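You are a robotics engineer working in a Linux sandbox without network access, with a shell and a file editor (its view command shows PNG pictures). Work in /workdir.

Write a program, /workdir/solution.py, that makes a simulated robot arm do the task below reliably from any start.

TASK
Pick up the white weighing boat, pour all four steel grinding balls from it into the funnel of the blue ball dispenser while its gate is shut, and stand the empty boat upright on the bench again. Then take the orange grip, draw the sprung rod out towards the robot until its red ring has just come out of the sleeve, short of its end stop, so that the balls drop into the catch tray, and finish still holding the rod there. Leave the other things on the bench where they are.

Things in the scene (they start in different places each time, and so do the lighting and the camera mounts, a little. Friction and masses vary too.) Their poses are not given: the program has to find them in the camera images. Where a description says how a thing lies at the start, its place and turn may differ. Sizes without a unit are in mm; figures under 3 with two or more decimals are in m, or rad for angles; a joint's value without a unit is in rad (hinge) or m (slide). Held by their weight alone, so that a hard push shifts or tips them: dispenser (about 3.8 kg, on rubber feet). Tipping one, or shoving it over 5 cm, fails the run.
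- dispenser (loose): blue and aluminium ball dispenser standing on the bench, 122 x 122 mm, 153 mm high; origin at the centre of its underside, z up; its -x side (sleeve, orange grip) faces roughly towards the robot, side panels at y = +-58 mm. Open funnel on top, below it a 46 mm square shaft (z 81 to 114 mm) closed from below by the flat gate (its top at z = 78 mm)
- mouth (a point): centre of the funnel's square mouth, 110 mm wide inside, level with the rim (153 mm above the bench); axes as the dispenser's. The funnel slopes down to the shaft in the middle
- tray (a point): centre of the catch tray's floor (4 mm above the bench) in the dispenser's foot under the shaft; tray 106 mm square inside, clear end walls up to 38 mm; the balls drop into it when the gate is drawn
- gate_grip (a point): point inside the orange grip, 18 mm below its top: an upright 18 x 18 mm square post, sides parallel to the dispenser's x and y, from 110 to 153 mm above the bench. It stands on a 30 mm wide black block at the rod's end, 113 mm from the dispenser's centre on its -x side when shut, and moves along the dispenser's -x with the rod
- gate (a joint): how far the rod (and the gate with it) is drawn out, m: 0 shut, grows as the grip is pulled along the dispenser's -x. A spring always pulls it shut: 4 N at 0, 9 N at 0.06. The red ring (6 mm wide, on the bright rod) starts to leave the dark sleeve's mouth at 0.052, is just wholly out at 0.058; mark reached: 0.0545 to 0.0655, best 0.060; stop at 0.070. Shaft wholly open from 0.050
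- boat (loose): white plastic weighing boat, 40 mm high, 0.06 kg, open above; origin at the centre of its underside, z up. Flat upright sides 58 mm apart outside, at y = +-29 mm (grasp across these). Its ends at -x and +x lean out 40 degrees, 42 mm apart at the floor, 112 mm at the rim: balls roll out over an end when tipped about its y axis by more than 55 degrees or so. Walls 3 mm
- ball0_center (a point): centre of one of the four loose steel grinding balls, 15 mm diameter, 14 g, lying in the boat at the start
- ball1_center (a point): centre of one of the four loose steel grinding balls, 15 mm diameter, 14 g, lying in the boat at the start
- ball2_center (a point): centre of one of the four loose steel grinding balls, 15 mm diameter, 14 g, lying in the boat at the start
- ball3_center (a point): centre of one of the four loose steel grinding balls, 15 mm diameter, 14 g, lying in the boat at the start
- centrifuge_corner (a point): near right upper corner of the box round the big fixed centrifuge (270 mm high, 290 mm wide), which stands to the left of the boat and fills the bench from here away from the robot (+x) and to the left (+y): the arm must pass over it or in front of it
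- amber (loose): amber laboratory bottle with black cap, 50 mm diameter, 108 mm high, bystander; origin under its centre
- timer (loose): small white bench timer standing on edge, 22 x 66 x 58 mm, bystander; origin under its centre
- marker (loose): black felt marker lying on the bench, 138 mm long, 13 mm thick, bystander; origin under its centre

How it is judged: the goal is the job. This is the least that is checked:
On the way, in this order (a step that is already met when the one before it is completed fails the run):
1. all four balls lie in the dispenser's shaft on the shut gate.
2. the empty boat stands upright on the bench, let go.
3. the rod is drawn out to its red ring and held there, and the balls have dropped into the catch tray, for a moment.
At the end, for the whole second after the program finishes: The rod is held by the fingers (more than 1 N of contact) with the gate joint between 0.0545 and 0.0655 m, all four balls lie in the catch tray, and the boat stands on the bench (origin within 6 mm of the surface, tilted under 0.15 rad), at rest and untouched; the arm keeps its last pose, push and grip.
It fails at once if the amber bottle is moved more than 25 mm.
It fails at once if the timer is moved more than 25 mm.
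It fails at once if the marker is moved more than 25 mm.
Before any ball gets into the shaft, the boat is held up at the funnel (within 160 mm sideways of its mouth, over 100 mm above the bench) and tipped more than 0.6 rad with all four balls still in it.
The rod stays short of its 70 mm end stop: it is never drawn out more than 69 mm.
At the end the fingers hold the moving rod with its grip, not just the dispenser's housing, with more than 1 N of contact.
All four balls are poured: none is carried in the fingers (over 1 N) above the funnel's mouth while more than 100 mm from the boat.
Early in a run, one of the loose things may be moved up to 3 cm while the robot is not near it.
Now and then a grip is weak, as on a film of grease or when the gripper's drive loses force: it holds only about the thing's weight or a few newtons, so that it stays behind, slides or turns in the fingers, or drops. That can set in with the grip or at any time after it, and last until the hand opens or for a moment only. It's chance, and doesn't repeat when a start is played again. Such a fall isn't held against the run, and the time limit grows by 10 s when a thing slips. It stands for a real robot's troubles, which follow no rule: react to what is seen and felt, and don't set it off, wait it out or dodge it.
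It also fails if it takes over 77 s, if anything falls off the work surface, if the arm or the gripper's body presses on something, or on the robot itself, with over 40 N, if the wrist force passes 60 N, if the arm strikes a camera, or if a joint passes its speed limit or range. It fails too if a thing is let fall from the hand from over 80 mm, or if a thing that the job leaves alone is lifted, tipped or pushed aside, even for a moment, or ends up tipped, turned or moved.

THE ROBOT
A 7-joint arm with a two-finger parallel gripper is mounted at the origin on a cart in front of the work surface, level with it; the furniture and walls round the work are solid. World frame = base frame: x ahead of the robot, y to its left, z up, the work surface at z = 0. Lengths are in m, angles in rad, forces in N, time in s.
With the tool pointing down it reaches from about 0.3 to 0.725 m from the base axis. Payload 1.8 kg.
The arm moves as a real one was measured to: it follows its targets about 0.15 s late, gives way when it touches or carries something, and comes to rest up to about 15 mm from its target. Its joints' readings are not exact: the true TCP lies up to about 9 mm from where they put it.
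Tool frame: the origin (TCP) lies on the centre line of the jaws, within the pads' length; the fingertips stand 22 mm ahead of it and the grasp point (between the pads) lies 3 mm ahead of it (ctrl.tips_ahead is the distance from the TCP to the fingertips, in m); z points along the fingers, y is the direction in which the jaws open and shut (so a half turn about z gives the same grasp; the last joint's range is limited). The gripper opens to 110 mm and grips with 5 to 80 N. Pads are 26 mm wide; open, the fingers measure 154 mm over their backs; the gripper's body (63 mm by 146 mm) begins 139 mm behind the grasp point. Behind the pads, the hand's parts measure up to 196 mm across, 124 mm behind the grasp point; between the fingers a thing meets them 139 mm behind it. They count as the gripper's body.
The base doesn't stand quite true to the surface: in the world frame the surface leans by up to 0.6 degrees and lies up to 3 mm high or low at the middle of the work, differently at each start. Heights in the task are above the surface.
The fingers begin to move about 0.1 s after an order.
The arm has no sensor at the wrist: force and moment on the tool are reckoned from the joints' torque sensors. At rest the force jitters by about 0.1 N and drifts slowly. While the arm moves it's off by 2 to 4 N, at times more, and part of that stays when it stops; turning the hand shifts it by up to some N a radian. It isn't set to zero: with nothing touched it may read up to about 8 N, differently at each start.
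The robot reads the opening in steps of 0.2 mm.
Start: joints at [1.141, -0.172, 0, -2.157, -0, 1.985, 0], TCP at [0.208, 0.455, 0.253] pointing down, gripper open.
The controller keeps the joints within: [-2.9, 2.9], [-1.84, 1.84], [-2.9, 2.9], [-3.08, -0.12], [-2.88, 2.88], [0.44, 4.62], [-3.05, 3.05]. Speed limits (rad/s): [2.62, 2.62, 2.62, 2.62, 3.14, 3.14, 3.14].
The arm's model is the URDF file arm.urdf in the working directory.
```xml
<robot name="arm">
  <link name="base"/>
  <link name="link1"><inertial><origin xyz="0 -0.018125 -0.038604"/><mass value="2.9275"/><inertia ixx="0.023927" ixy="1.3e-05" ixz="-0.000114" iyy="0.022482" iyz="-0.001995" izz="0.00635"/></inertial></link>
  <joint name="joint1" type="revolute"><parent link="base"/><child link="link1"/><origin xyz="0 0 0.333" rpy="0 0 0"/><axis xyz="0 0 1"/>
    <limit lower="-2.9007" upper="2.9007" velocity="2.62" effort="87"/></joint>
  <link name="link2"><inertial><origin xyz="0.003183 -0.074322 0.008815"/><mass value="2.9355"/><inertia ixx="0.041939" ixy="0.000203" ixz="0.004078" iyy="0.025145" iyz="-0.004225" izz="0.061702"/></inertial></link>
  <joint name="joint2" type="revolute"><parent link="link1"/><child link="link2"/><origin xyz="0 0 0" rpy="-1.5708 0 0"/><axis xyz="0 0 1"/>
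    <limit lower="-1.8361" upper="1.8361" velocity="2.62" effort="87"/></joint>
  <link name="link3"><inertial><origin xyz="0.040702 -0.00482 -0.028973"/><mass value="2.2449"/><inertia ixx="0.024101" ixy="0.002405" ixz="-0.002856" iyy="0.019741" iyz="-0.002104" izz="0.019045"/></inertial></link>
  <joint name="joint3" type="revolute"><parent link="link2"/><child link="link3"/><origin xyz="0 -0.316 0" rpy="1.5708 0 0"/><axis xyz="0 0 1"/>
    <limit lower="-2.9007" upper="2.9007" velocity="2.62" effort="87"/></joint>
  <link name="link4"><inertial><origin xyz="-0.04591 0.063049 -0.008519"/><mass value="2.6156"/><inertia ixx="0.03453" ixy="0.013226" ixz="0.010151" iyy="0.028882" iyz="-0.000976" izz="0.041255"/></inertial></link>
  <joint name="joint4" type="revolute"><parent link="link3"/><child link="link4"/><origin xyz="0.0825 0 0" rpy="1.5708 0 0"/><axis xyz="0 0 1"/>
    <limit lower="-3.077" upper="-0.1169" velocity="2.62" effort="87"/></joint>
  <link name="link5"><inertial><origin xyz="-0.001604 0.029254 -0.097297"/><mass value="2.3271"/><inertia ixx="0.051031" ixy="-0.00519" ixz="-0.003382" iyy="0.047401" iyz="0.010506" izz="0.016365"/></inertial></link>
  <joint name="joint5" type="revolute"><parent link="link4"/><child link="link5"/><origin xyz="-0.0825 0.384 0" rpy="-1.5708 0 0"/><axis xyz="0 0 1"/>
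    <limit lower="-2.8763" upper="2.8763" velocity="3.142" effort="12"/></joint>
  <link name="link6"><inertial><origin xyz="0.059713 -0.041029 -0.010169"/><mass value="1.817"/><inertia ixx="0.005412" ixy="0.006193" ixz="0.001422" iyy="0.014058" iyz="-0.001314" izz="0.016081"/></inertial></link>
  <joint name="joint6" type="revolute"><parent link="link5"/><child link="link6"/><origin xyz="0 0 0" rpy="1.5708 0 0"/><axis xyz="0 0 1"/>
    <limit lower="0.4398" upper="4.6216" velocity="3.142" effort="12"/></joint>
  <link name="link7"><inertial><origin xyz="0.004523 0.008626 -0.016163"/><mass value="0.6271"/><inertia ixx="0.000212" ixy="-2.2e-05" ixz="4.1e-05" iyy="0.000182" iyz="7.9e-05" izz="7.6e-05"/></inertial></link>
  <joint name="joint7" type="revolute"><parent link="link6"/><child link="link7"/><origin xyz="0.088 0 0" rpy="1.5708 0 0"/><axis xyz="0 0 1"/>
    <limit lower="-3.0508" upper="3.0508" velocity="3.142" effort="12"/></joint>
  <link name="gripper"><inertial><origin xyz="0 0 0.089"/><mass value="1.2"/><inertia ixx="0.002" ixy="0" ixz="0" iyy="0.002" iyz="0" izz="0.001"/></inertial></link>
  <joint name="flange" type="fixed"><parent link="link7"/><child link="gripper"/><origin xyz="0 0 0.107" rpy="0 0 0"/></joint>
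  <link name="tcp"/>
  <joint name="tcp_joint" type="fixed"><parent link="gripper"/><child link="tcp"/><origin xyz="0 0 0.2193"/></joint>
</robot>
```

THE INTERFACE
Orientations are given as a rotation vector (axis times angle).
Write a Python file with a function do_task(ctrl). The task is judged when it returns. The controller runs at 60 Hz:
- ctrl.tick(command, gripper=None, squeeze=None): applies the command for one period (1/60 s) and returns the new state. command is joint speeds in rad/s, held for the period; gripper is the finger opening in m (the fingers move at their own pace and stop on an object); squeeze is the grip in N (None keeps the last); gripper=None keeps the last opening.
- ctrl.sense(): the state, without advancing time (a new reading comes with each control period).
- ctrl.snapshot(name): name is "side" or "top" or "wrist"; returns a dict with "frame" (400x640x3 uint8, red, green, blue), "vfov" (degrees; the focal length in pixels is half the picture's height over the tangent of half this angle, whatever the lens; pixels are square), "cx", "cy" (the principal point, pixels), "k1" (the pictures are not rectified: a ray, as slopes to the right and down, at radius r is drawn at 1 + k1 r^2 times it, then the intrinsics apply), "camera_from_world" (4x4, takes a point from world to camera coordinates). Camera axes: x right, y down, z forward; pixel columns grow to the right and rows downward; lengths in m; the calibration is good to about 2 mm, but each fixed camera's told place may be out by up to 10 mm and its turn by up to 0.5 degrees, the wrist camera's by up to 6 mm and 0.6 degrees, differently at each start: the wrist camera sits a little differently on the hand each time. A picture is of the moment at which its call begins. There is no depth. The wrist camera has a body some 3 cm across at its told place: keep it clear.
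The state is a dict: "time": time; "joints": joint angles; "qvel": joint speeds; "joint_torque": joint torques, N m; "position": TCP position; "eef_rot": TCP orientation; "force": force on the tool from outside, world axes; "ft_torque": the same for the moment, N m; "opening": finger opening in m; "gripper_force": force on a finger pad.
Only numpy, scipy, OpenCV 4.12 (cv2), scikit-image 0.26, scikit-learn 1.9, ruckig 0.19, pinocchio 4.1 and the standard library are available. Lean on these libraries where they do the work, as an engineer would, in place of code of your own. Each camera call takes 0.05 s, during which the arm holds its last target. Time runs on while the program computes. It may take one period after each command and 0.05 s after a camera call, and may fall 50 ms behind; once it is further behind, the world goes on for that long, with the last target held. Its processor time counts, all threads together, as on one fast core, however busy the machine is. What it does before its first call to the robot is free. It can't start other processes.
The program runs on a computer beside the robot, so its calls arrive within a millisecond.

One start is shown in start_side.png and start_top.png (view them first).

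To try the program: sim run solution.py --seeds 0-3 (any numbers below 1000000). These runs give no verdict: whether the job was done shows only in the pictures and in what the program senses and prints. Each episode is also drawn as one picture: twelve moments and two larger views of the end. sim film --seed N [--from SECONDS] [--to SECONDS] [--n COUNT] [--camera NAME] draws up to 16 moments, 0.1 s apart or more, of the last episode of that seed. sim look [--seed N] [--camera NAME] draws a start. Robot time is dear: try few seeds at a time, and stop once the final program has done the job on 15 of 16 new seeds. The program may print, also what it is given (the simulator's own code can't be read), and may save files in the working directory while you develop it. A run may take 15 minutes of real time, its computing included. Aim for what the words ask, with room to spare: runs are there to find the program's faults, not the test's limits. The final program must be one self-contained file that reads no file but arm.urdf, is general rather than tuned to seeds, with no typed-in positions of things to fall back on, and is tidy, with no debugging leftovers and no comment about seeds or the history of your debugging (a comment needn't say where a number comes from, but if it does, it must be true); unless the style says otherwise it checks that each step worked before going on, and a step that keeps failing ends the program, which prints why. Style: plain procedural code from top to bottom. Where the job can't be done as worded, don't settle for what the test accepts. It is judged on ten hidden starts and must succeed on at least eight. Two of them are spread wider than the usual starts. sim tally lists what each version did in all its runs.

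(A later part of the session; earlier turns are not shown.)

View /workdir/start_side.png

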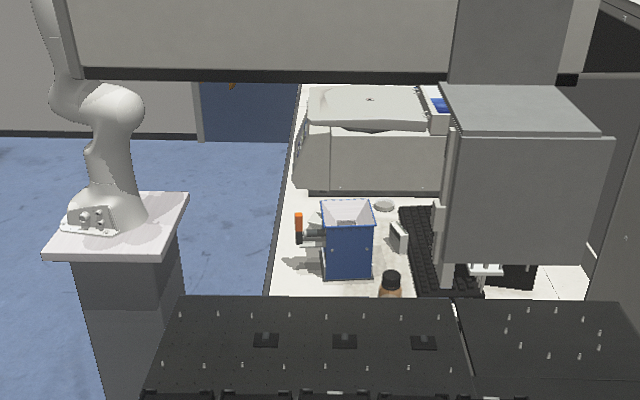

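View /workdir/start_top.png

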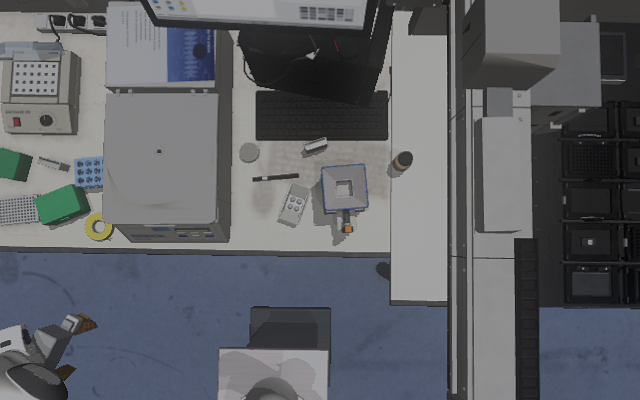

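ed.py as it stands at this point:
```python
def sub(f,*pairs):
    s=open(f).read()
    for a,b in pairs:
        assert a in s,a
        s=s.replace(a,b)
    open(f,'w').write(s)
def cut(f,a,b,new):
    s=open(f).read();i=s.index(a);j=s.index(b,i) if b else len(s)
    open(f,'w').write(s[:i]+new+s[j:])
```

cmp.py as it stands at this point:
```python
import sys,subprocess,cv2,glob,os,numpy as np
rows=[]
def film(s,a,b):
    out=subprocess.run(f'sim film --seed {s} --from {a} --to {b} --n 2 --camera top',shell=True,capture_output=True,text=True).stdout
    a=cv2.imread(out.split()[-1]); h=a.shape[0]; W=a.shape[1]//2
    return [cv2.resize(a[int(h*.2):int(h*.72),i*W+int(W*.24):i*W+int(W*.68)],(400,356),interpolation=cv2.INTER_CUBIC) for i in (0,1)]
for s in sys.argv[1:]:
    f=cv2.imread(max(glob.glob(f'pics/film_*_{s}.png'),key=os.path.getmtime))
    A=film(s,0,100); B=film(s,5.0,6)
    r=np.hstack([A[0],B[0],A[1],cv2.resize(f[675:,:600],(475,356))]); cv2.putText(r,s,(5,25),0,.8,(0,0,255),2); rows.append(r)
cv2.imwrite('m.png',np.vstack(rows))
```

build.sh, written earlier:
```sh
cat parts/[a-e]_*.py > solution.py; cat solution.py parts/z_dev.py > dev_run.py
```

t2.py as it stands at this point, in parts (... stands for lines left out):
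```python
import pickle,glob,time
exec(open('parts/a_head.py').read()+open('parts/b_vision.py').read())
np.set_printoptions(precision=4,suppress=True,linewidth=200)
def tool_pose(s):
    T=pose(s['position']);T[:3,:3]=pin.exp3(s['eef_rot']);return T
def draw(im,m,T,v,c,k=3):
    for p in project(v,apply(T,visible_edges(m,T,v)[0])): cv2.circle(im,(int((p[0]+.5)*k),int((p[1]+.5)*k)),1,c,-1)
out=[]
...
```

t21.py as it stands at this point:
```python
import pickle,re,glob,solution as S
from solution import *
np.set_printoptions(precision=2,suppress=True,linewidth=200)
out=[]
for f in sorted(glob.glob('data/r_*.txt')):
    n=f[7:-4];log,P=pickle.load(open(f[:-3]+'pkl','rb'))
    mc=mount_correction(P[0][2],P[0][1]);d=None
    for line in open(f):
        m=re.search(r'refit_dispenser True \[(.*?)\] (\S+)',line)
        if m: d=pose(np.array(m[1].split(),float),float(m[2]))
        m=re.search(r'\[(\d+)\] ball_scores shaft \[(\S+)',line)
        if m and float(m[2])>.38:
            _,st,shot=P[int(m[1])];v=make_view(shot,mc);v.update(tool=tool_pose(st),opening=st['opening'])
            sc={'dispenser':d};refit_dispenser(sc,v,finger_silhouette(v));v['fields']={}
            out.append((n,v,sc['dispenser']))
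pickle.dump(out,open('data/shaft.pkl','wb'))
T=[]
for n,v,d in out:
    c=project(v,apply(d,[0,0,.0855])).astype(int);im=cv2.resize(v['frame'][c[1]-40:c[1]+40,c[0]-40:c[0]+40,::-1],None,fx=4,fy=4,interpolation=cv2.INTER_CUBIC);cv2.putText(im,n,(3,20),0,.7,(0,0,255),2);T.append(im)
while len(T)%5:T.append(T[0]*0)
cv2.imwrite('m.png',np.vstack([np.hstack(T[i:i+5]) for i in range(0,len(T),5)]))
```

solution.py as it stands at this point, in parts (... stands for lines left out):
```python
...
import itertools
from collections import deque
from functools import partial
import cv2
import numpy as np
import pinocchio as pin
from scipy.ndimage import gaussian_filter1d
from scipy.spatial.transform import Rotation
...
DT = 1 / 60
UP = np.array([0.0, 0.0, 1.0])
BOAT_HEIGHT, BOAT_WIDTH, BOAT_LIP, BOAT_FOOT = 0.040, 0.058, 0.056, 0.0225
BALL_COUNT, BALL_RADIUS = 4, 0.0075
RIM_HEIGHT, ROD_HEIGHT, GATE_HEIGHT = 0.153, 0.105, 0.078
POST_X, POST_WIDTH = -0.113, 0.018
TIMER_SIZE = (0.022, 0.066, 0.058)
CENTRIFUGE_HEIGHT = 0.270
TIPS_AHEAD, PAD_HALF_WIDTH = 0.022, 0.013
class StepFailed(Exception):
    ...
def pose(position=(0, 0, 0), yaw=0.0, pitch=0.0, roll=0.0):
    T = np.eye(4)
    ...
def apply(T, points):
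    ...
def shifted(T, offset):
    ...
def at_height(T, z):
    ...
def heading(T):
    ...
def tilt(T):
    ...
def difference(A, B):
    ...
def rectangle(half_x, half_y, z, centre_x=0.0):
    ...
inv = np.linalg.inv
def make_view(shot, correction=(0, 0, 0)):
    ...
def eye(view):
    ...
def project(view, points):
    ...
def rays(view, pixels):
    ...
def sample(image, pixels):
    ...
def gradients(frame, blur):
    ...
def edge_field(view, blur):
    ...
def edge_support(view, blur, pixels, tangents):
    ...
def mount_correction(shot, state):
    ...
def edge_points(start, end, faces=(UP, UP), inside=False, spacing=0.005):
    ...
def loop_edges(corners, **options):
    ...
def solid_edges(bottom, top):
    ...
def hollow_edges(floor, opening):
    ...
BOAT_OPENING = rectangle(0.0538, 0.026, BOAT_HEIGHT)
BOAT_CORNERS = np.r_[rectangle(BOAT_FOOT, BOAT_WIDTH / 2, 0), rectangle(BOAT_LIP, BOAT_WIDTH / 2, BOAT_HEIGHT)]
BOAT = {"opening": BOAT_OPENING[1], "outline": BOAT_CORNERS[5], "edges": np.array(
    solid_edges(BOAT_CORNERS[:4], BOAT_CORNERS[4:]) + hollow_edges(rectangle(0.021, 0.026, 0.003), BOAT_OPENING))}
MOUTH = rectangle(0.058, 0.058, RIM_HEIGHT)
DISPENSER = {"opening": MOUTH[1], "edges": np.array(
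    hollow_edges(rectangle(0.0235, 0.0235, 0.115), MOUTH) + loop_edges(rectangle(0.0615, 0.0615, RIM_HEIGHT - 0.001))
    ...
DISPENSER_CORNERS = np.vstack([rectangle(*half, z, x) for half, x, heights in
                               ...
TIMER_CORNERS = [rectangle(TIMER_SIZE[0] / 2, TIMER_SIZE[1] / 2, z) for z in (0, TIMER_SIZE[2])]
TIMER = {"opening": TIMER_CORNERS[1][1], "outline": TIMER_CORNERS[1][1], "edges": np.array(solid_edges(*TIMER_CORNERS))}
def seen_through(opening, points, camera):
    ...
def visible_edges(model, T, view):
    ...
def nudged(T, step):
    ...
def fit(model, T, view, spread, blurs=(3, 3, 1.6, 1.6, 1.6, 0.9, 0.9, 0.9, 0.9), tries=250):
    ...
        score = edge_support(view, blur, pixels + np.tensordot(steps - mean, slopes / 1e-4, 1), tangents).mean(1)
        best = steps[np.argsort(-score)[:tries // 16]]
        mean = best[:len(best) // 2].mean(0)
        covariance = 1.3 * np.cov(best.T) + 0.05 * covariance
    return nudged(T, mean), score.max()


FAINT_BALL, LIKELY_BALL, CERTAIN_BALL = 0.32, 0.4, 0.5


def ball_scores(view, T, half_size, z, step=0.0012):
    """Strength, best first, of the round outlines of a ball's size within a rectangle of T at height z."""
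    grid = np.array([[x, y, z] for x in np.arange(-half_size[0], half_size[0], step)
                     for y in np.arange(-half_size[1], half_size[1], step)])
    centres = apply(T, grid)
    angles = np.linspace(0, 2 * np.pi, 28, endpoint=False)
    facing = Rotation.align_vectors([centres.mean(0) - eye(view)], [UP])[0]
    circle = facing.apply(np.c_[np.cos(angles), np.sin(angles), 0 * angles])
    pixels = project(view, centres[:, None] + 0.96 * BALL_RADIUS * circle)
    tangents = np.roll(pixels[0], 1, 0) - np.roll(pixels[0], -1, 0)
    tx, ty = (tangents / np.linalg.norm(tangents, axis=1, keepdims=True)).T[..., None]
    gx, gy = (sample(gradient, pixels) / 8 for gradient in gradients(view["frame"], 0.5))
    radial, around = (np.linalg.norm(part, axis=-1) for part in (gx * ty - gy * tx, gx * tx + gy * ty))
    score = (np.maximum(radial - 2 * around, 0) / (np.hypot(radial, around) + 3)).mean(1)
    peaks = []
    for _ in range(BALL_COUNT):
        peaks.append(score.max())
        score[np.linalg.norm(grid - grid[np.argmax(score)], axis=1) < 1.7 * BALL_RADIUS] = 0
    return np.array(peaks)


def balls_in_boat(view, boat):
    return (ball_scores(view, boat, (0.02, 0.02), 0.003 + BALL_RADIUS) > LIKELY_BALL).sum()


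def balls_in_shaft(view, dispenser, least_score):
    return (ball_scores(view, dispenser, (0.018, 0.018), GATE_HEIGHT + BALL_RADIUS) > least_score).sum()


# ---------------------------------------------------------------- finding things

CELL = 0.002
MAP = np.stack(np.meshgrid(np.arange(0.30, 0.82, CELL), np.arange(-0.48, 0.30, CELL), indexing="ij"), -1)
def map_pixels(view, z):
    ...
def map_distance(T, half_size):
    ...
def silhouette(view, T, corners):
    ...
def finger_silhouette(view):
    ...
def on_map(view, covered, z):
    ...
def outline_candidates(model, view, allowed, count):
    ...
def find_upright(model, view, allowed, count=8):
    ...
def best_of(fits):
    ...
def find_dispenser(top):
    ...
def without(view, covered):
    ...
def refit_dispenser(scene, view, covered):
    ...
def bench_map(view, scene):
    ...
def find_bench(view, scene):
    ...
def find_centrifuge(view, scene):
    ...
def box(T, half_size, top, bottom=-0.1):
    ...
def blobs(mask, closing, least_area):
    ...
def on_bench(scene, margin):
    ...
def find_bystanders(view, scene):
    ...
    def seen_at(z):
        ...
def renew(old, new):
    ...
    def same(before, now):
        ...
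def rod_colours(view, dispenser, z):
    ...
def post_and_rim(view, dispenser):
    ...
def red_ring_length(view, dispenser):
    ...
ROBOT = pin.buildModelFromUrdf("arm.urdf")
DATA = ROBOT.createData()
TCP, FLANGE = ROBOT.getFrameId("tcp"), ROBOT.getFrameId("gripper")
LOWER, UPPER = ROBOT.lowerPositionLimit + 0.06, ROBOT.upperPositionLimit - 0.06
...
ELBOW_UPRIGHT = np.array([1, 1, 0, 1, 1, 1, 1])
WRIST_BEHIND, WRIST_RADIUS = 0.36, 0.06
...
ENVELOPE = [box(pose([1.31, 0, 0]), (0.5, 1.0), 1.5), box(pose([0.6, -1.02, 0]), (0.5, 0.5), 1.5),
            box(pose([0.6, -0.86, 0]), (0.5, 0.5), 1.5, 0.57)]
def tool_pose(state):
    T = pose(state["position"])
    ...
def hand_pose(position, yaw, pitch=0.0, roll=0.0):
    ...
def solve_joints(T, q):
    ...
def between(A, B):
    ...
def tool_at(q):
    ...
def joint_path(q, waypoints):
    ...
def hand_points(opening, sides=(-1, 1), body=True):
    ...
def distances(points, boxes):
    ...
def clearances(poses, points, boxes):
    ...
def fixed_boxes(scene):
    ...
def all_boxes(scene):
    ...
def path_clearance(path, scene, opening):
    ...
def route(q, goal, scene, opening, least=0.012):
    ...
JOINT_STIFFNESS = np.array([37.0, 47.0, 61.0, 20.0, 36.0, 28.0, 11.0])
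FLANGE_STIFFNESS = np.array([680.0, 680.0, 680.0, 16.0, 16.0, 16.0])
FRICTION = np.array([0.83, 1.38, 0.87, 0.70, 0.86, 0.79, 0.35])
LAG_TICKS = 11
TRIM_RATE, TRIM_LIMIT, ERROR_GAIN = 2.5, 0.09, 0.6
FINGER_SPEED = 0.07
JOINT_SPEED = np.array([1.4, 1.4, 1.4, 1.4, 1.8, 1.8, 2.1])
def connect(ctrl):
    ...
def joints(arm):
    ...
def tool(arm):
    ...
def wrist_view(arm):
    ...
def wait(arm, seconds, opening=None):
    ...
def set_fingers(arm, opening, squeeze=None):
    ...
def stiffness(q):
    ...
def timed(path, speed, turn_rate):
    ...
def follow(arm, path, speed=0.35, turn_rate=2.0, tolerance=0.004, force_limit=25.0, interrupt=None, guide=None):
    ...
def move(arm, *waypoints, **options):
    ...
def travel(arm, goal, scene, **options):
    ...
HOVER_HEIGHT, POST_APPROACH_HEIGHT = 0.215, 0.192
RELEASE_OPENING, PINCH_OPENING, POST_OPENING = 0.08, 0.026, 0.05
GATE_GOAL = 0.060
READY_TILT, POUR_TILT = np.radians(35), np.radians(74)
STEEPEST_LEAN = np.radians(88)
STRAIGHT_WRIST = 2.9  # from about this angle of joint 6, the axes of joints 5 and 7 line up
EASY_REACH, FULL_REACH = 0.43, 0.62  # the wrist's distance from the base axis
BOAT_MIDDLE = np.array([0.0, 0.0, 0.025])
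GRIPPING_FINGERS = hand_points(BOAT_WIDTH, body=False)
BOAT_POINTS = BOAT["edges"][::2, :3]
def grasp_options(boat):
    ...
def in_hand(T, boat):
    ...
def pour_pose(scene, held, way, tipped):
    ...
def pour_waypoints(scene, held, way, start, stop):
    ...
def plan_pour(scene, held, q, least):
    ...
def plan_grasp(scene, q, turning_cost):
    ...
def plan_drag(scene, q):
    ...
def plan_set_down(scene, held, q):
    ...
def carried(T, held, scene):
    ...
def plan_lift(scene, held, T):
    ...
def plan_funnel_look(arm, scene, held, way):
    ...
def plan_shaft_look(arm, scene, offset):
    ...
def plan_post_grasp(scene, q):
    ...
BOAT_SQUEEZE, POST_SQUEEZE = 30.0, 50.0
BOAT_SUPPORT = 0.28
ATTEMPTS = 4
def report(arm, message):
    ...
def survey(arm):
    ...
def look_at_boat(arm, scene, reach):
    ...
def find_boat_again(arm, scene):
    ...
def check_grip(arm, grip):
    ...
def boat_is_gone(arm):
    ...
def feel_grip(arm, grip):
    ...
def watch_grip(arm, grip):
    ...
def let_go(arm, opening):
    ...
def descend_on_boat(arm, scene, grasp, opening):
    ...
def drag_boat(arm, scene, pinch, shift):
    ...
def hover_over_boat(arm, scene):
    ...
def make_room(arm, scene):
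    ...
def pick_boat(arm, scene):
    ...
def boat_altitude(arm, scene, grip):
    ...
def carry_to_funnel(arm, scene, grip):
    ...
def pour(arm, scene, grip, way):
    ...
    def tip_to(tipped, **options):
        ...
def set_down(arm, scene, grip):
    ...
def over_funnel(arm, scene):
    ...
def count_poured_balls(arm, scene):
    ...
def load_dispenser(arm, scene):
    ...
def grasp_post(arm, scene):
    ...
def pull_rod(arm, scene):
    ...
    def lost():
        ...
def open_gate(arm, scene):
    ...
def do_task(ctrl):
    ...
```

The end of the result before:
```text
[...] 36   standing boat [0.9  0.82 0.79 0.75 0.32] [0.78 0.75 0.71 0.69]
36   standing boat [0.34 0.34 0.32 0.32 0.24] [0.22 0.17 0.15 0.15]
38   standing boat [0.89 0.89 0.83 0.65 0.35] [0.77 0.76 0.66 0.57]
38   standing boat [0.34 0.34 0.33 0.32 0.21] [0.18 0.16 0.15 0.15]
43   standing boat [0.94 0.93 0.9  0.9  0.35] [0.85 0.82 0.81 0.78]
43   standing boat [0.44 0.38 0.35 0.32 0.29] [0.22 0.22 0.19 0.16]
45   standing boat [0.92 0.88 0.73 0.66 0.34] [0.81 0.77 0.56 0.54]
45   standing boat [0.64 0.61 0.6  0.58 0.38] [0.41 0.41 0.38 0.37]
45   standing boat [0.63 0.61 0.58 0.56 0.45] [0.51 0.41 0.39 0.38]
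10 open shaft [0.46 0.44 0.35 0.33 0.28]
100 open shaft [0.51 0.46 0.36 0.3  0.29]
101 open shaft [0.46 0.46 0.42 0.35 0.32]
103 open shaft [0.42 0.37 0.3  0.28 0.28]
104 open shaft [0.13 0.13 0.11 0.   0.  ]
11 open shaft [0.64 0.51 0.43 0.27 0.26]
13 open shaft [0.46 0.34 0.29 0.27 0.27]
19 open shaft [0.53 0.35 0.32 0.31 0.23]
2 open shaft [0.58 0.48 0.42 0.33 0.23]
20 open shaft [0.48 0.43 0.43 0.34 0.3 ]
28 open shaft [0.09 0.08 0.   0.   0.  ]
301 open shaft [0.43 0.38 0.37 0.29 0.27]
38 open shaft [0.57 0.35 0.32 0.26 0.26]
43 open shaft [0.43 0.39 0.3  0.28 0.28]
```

```bash
cd /workdir && python - <<'EOF'
from ed import *
sub('parts/b_vision.py',
('''FAINT_BALL, LIKELY_BALL, CERTAIN_BALL = 0.32, 0.4, 0.5


def ball_scores(view, T, half_size, z, step=0.0012):
    """Strength, best first, of the round outlines of a ball's size within a rectangle of T at height z."""
''','''# What counts as a ball: the edge contrast (grey levels a pixel) that gets half weight, and the least outline score.
FAINT_BALL, LIKELY_BALL, CERTAIN_BALL = (0.3, 0.37), (3.0, 0.4), (3.0, 0.5)


def ball_scores(view, T, half_size, z, contrast, step=0.0012):
    """Strength, best first, of the round outlines of a ball's size within a rectangle of T at height z."""
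'''),
('np.hypot(radial, around) + 3)','np.hypot(radial, around) + contrast)'),
('''    return (ball_scores(view, boat, (0.02, 0.02), 0.003 + BALL_RADIUS) > LIKELY_BALL).sum()
''','''    contrast, least_score = LIKELY_BALL
    return (ball_scores(view, boat, (0.02, 0.02), 0.003 + BALL_RADIUS, contrast) > least_score).sum()
'''),
('''def balls_in_shaft(view, dispenser, least_score):
    return (ball_scores(view, dispenser, (0.018, 0.018), GATE_HEIGHT + BALL_RADIUS) > least_score).sum()
''','''def balls_in_shaft(view, dispenser, standard):
    contrast, least_score = standard
    return (ball_scores(view, dispenser, (0.018, 0.018), GATE_HEIGHT + BALL_RADIUS, contrast) > least_score).sum()
'''))
EOF
sh build.sh; awk 'length>120{print FILENAME":"NR}' solution.py
python - <<'EOF'
import pickle
from solution import *
rng=np.random.default_rng(0)
for n,v,d in pickle.load(open('data/shaft.pkl','rb')):
    r=[balls_in_shaft(v,d,FAINT_BALL)]
    for g,s in ((.5,0),(1,1.5)):
        f=np.clip(128+(v['frame']-128.)*g+rng.normal(0,s,v['frame'].shape),0,255).round().astype(np.uint8)
        r.append(balls_in_shaft(dict(v,frame=f),d,FAINT_BALL))
    print(n,*r,end=' | ')
EOF
echo; md5sum solution.py; sim run solution.py --seeds 400-403 | grep -v drawn && sim tally | tail -2 && python cmp.py 400 401 402 403
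```

View /workdir/m.png

```text
10 4 4 4 | 100 4 4 4 | 101 4 4 4 | 102 3 3 3 | 102 3 3 3 | 102 3 3 3 | 103 4 4 4 | 104 4 4 4 | 11 4 4 4 | 13 4 4 4 | 19 4 4 4 | 2 4 4 4 | 20 4 4 4 | 28 4 4 4 | 301 4 4 4 | 301 4 4 4 | 38 4 4 4 | 43 4 4 4 | 
d78a29cc7803ce41294c194823d0e653  solution.py
seed 400: ran (35.61 s, 1.41 s of it while the program computed)
  peaks (forces smoothed over 0.04 s; joint_speed as a share of its limit): {'wrist_N': 9.53, 'joint_speed': 0.61}
  printed:
     27.6 s  four balls are in the shaft and the boat stands on the bench
     34.2 s  the rod is held 59.2 mm out, with its red ring showing
seed 401: ran (38.34 s, 1.24 s of it while the program computed)
  peaks (forces smoothed over 0.04 s; joint_speed as a share of its limit): {'wrist_N': 9.67, 'joint_speed': 0.68}
  printed:
     30.2 s  four balls are in the shaft and the boat stands on the bench
     36.9 s  the rod is held 59.8 mm out, with its red ring showing
seed 402: ran (35.14 s, 1.12 s of it while the program computed)
  peaks (forces smoothed over 0.04 s; joint_speed as a share of its limit): {'wrist_N': 9.56, 'joint_speed': 0.67}
  printed:
     27.0 s  four balls are in the shaft and the boat stands on the bench
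     33.7 s  the rod is held 58.9 mm out, with its red ring showing
seed 403: ran (36.29 s, 1.16 s of it while the program computed)
  peaks (forces smoothed over 0.04 s; joint_speed as a share of its limit): {'wrist_N': 10.76, 'joint_speed': 0.68}
  printed:
     28.3 s  four balls are in the shaft and the boat stands on the bench
     34.9 s  the rod is held 60.0 mm out, with its red ring showing
4 run
version 17, dev_run.py: 1 runs, on seeds 301; peak wrist force 10 N, highest fall 58 mm, largest shift of a thing to be left alone 0 mm
version 18, solution.py as it stands: 4 runs, on seeds 400-403; peak wrist force 11 N, highest fall 66 mm, largest shift of a thing to be left alone 0 mm
```

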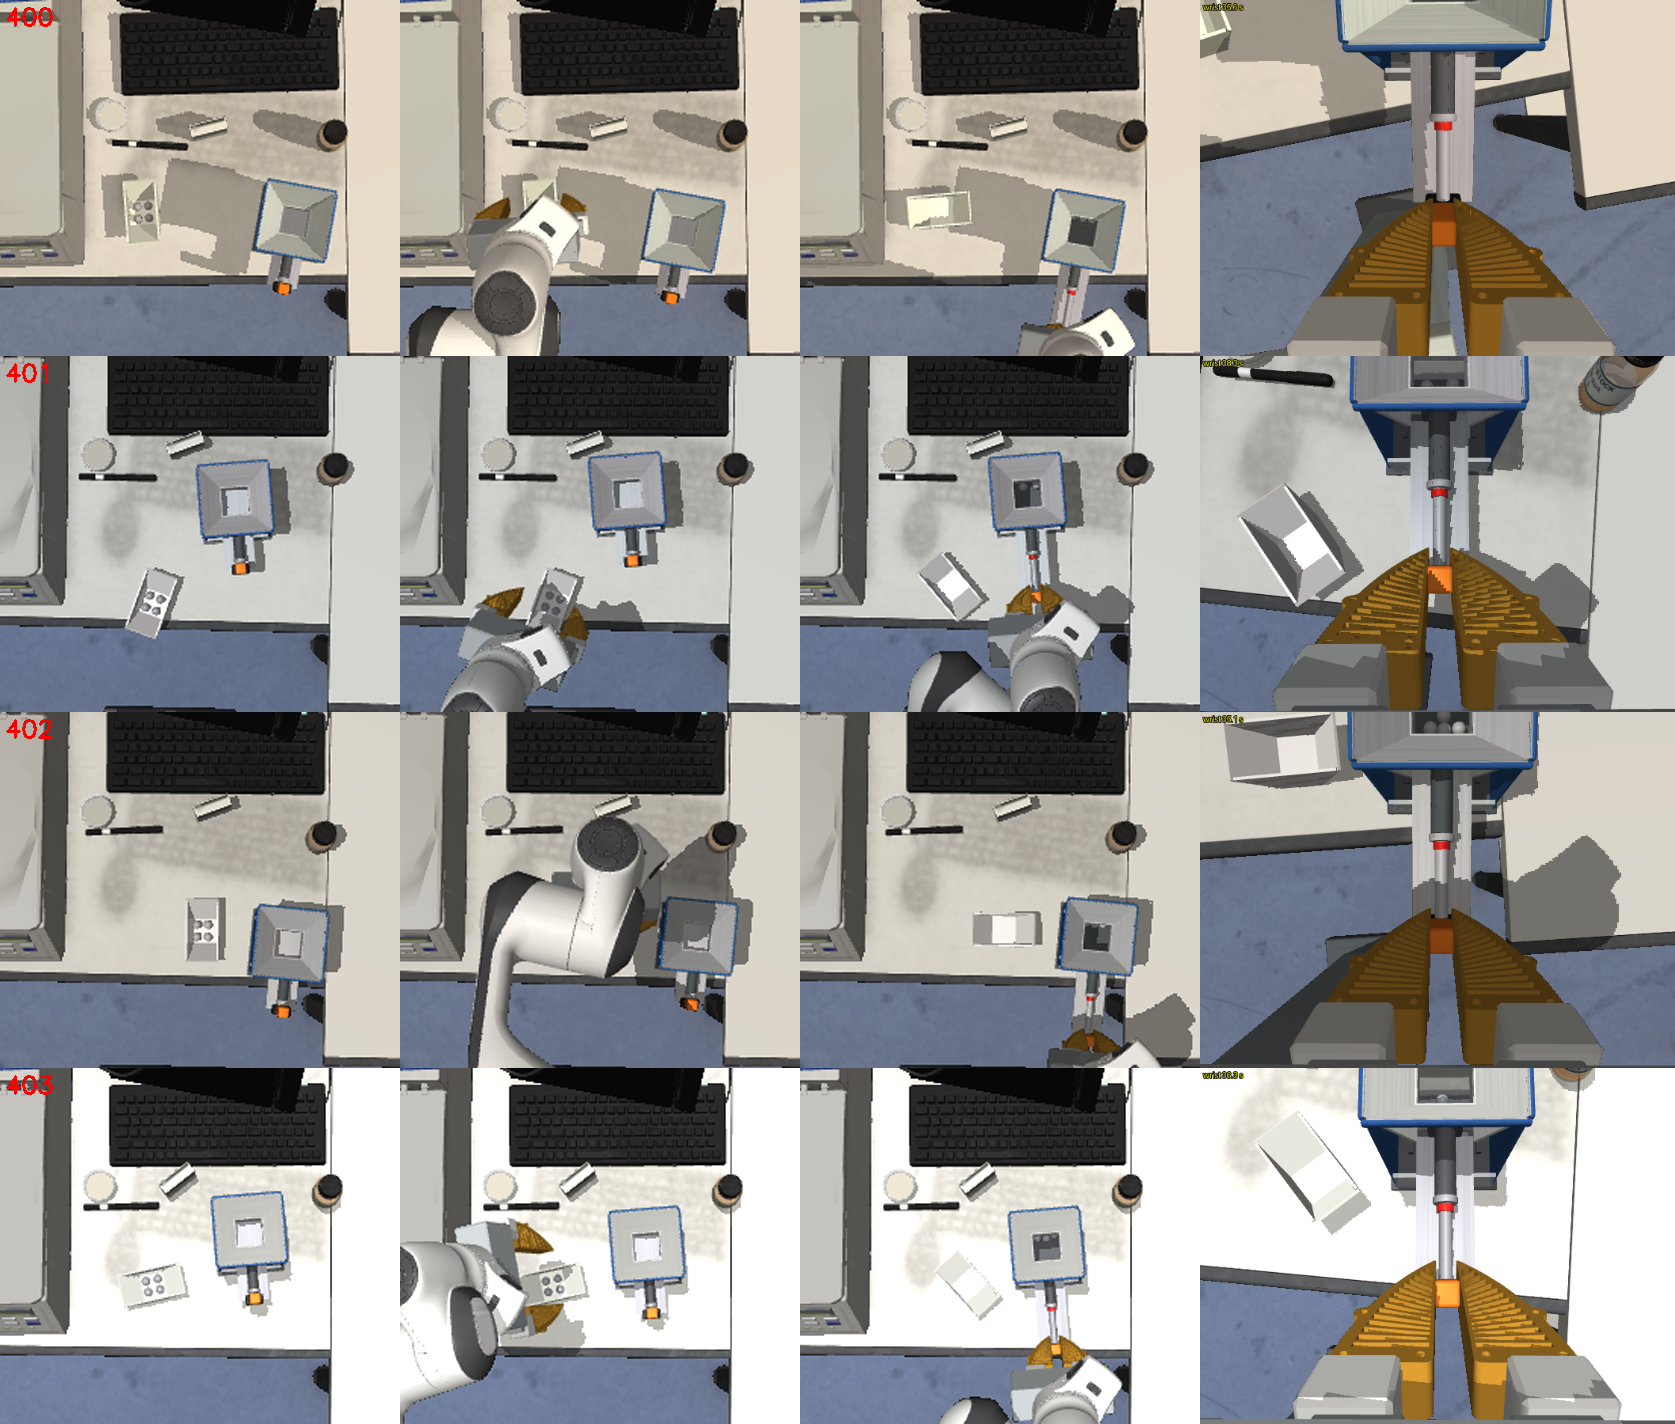

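```bash
cd /workdir && sim run solution.py --seeds 404-407 | grep -v drawn && sim tally | tail -1 && python cmp.py 404 405 406 407
```

View /workdir/m.png

```text
seed 404: ran (35.43 s, 1.28 s of it while the program computed)
  peaks (forces smoothed over 0.04 s; joint_speed as a share of its limit): {'wrist_N': 9.4, 'joint_speed': 0.61}
  printed:
     27.5 s  four balls are in the shaft and the boat stands on the bench
     34.0 s  the rod is held 59.1 mm out, with its red ring showing
seed 405: ran (38.93 s, 1.46 s of it while the program computed)
  peaks (forces smoothed over 0.04 s; joint_speed as a share of its limit): {'wrist_N': 9.21, 'joint_speed': 0.68}
  printed:
     29.4 s  four balls are in the shaft and the boat stands on the bench
     37.5 s  the rod is held 59.4 mm out, with its red ring showing
seed 406: ran (38.7 s, 1.32 s of it while the program computed)
  peaks (forces smoothed over 0.04 s; joint_speed as a share of its limit): {'wrist_N': 10.39, 'joint_speed': 0.68}
  printed:
     31.1 s  four balls are in the shaft and the boat stands on the bench
     37.3 s  the rod is held 59.8 mm out, with its red ring showing
seed 407: ran (37.25 s, 1.18 s of it while the program computed)
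  peaks (forces smoothed over 0.04 s; joint_speed as a share of its limit): {'wrist_N': 9.47, 'joint_speed': 0.58}
  printed:
     29.1 s  four balls are in the shaft and the boat stands on the bench
     35.9 s  the rod is held 59.8 mm out, with its red ring showing
4 run
version 18, solution.py as it stands: 8 runs, on seeds 400-407; peak wrist force 11 N, highest fall 67 mm, largest shift of a thing to be left alone 0 mm
```

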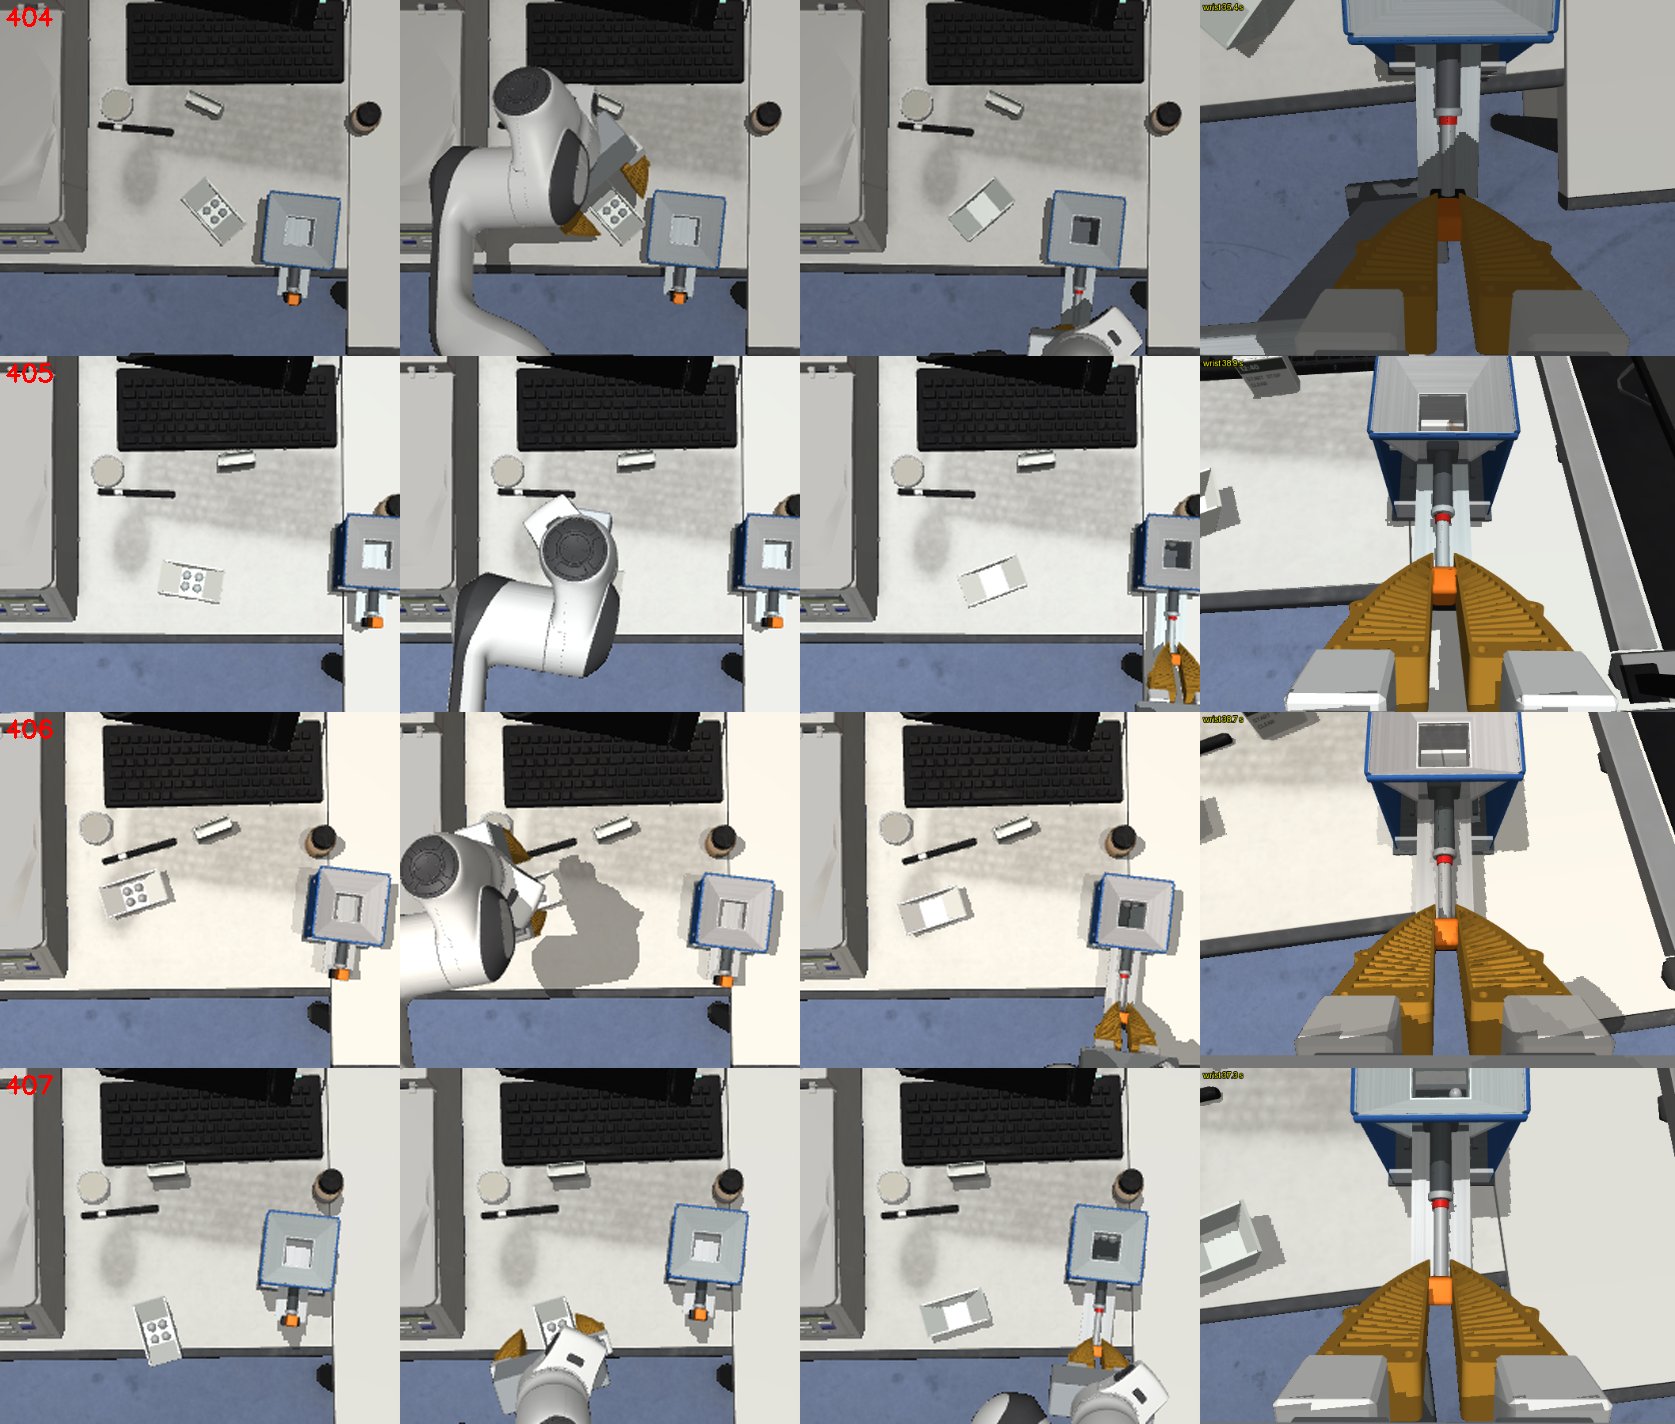

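```bash
cd /workdir && sim run solution.py --seeds 408-411 | grep -v drawn && sim tally | tail -1 && python cmp.py 408 409 410 411
```

View /workdir/m.png

```text
seed 408: ran (39.41 s, 1.26 s of it while the program computed)
  peaks (forces smoothed over 0.04 s; joint_speed as a share of its limit): {'wrist_N': 9.53, 'joint_speed': 0.67}
  printed:
     31.5 s  four balls are in the shaft and the boat stands on the bench
     38.0 s  the rod is held 60.3 mm out, with its red ring showing
seed 409: ran (36.39 s, 1.34 s of it while the program computed)
  peaks (forces smoothed over 0.04 s; joint_speed as a share of its limit): {'wrist_N': 9.65, 'joint_speed': 0.67}
  printed:
     28.3 s  four balls are in the shaft and the boat stands on the bench
     35.0 s  the rod is held 59.5 mm out, with its red ring showing
seed 410: ran (37.66 s, 1.34 s of it while the program computed)
  peaks (forces smoothed over 0.04 s; joint_speed as a share of its limit): {'wrist_N': 9.6, 'joint_speed': 0.59}
  printed:
     29.3 s  four balls are in the shaft and the boat stands on the bench
     36.3 s  the rod is held 59.5 mm out, with its red ring showing
seed 411: ran (35.41 s, 1.24 s of it while the program computed)
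  peaks (forces smoothed over 0.04 s; joint_speed as a share of its limit): {'wrist_N': 11.47, 'joint_speed': 0.6}
  printed:
     27.4 s  four balls are in the shaft and the boat stands on the bench
     34.0 s  the rod is held 59.4 mm out, with its red ring showing
4 run
version 18, solution.py as it stands: 12 runs, on seeds 400-411; peak wrist force 12 N, highest fall 69 mm, largest shift of a thing to be left alone 0 mm
```

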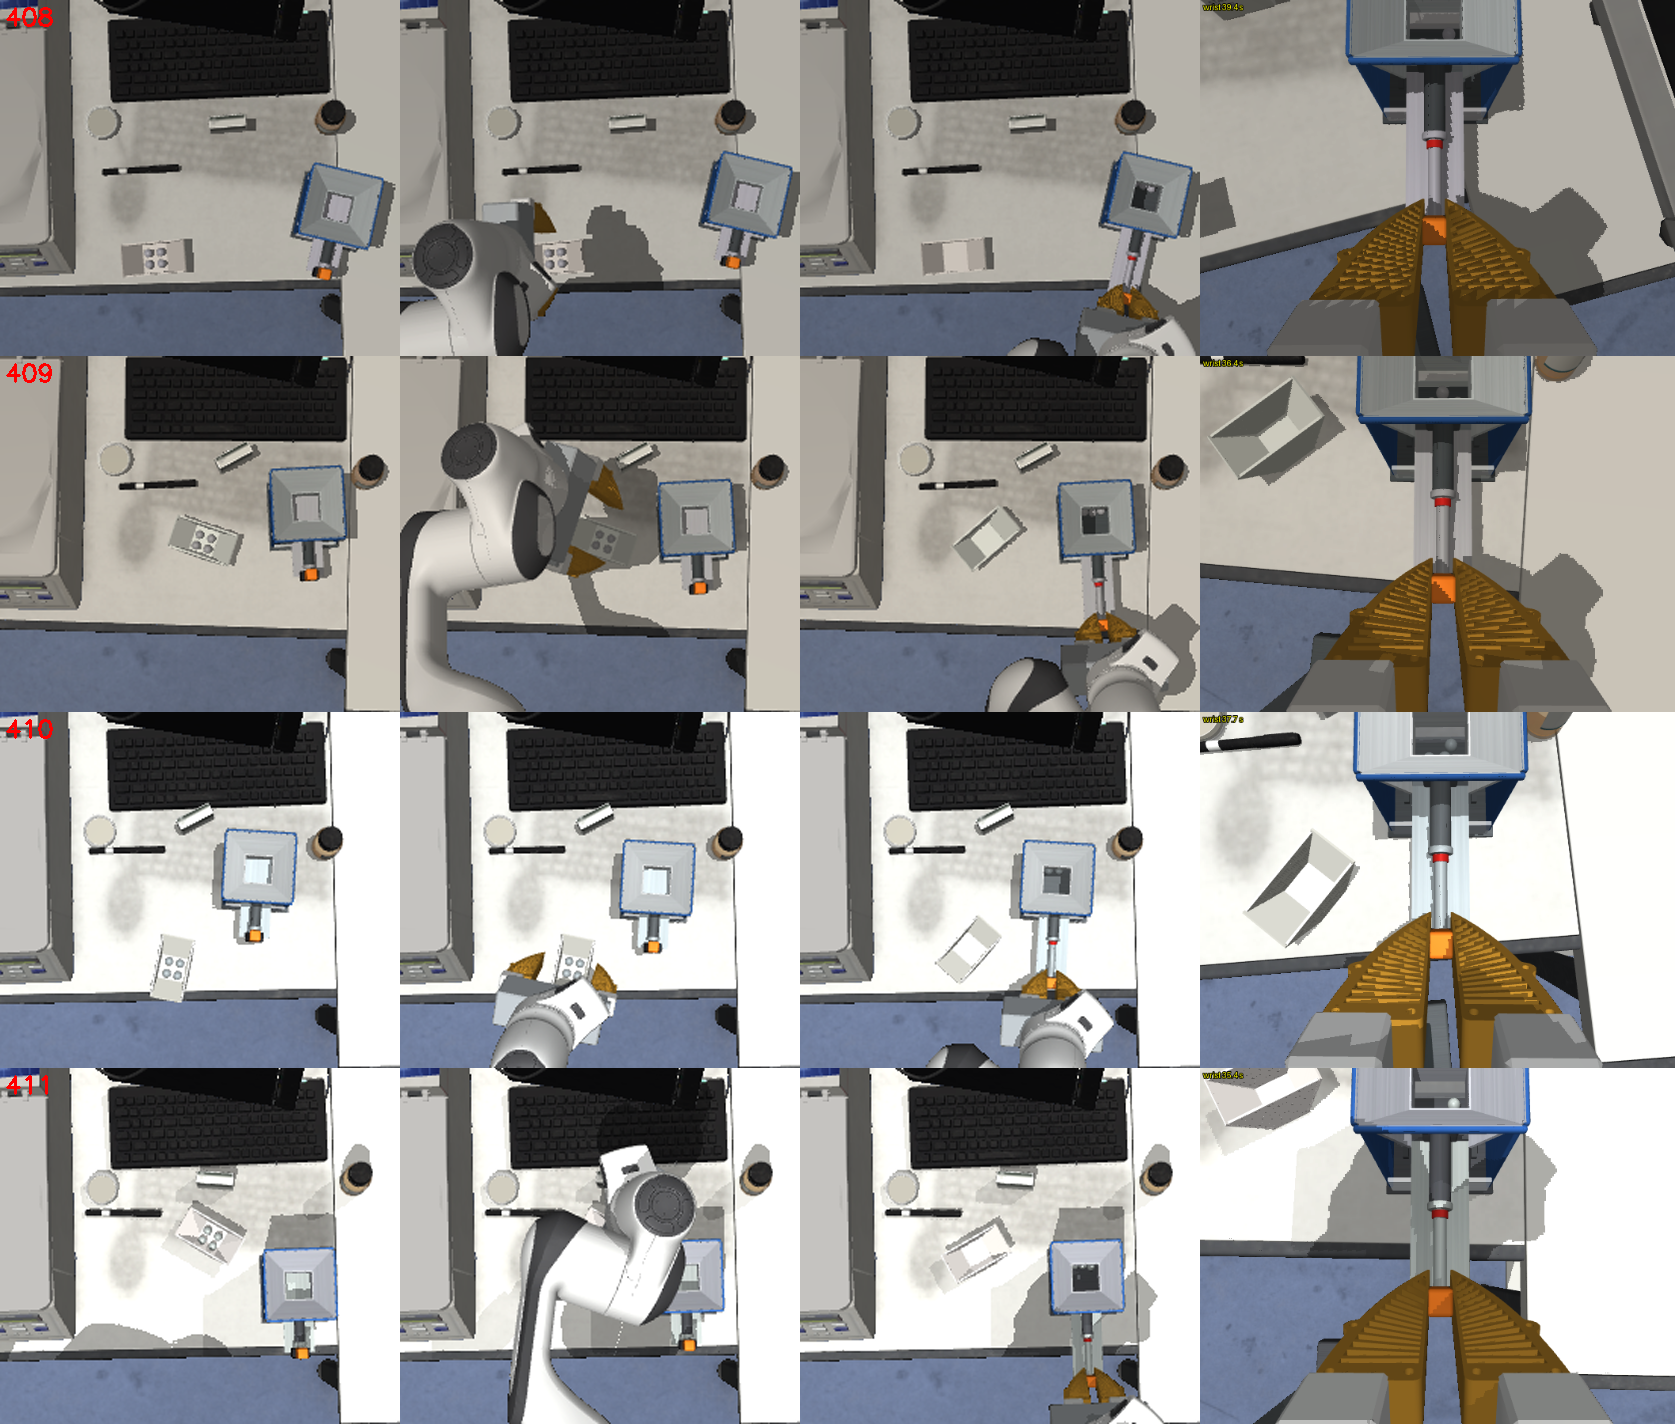

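```bash
cd /workdir && sim run solution.py --seeds 412-415 | grep -v drawn && sim tally | tail -4 && python cmp.py 412 413 414 415; md5sum solution.py; grep -niE 'seed|debug|todo|pickle' solution.py
```

View /workdir/m.png

```text
seed 412: ran (37.45 s, 1.32 s of it while the program computed)
  peaks (forces smoothed over 0.04 s; joint_speed as a share of its limit): {'wrist_N': 9.54, 'joint_speed': 0.63}
  printed:
     29.2 s  four balls are in the shaft and the boat stands on the bench
     36.0 s  the rod is held 60.1 mm out, with its red ring showing
seed 413: ran (34.68 s, 1.15 s of it while the program computed)
  peaks (forces smoothed over 0.04 s; joint_speed as a share of its limit): {'wrist_N': 9.64, 'joint_speed': 0.67}
  printed:
     26.7 s  four balls are in the shaft and the boat stands on the bench
     33.3 s  the rod is held 59.2 mm out, with its red ring showing
seed 414: ran (36.53 s, 1.32 s of it while the program computed)
  peaks (forces smoothed over 0.04 s; joint_speed as a share of its limit): {'wrist_N': 9.59, 'joint_speed': 0.57}
  printed:
     28.3 s  four balls are in the shaft and the boat stands on the bench
     35.1 s  the rod is held 59.2 mm out, with its red ring showing
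seed 415: ran (33.89 s, 1.31 s of it while the program computed)
  peaks (forces smoothed over 0.04 s; joint_speed as a share of its limit): {'wrist_N': 9.41, 'joint_speed': 0.65}
  printed:
     25.8 s  four balls are in the shaft and the boat stands on the bench
     32.5 s  the rod is held 58.9 mm out, with its red ring showing
4 run
version 15, solution.py: 16 runs, on seeds 200-215; peak wrist force 11 N, highest fall 79 mm, largest shift of a thing to be left alone 0 mm
version 16, solution.py: 4 runs, on seeds 300-303; peak wrist force 10 N, highest fall 64 mm, largest shift of a thing to be left alone 0 mm
version 17, dev_run.py: 1 runs, on seeds 301; peak wrist force 10 N, highest fall 58 mm, largest shift of a thing to be left alone 0 mm
version 18, solution.py as it stands: 16 runs, on seeds 400-415; peak wrist force 12 N, highest fall 73 mm, largest shift of a thing to be left alone 0 mm
d78a29cc7803ce41294c194823d0e653  solution.py
```

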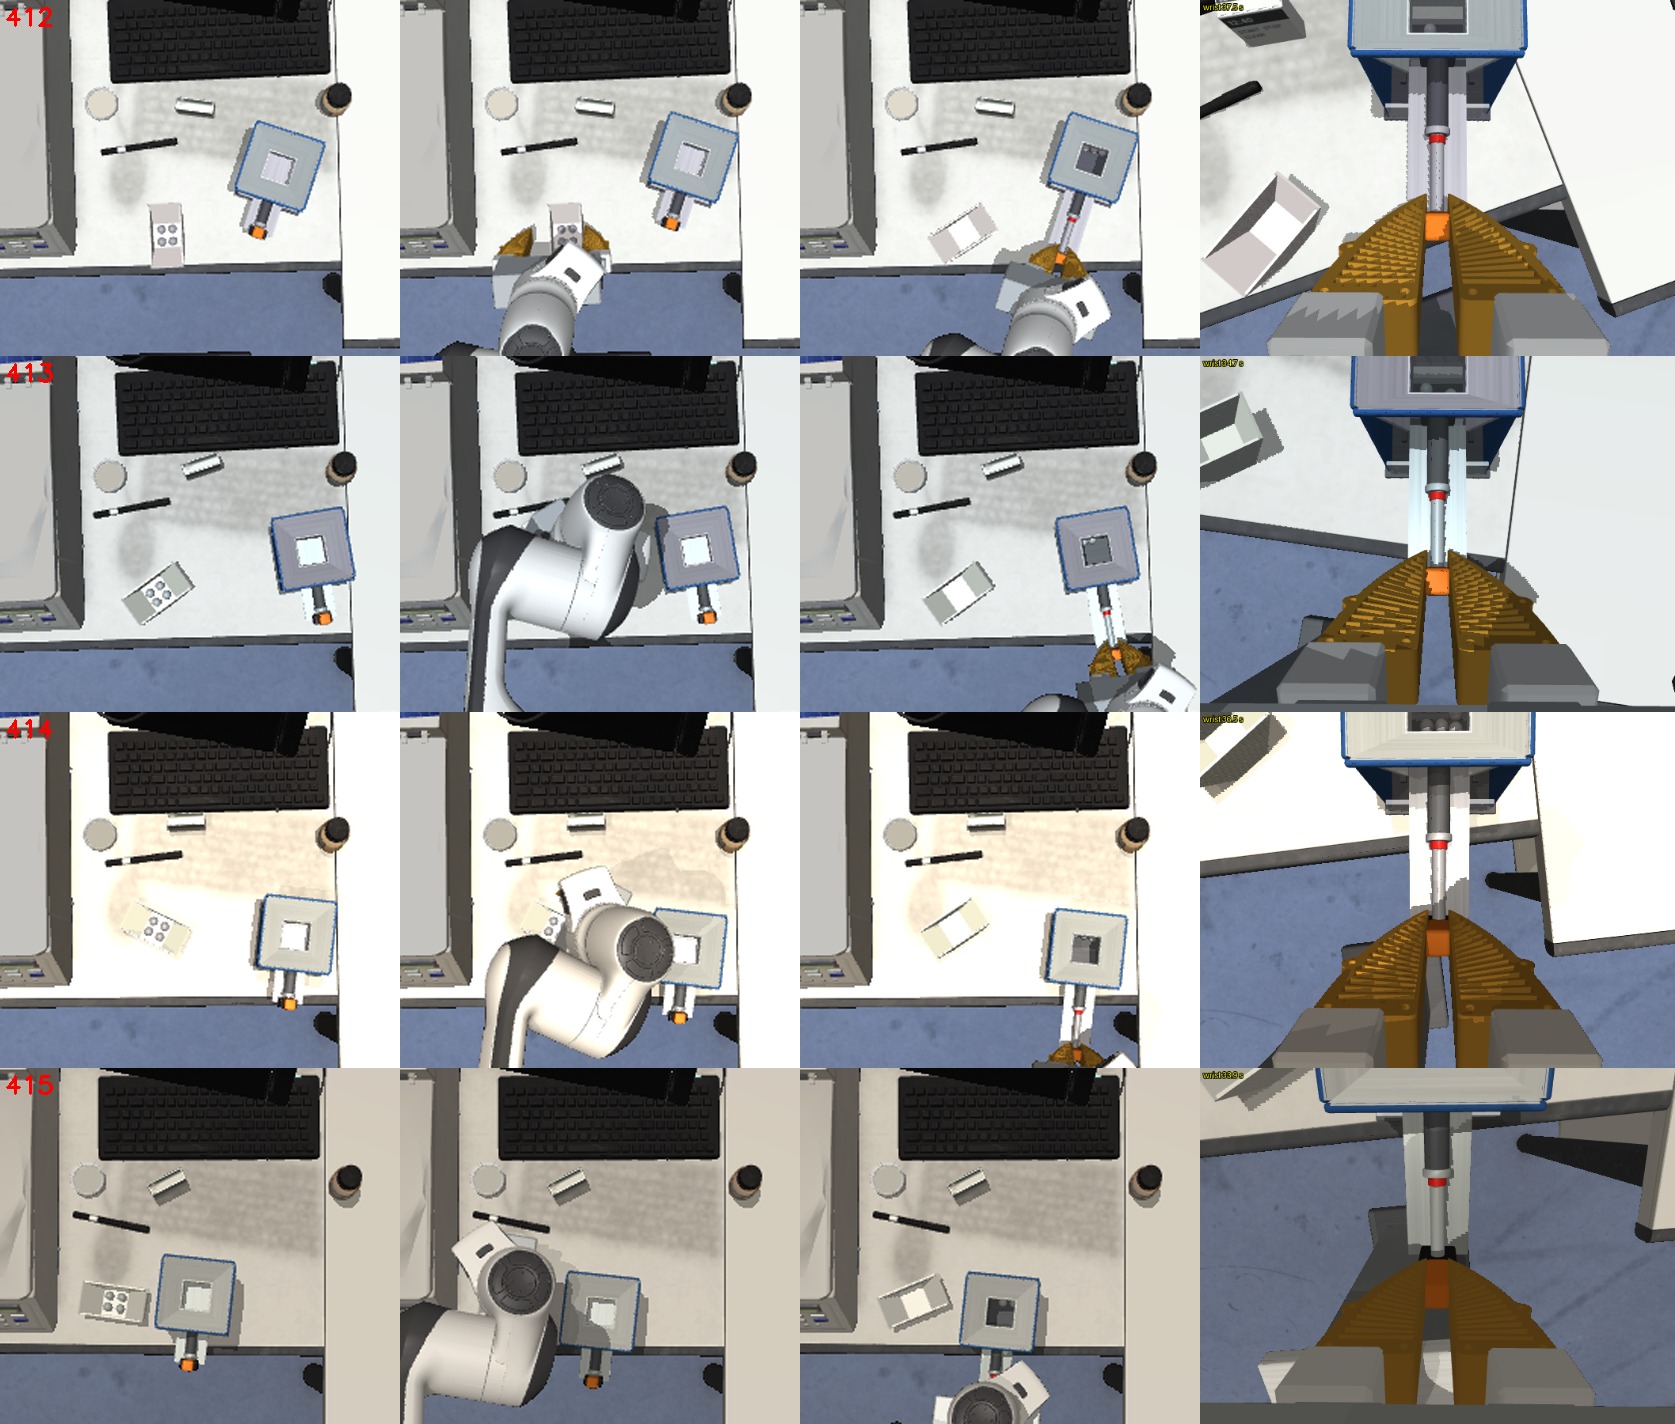

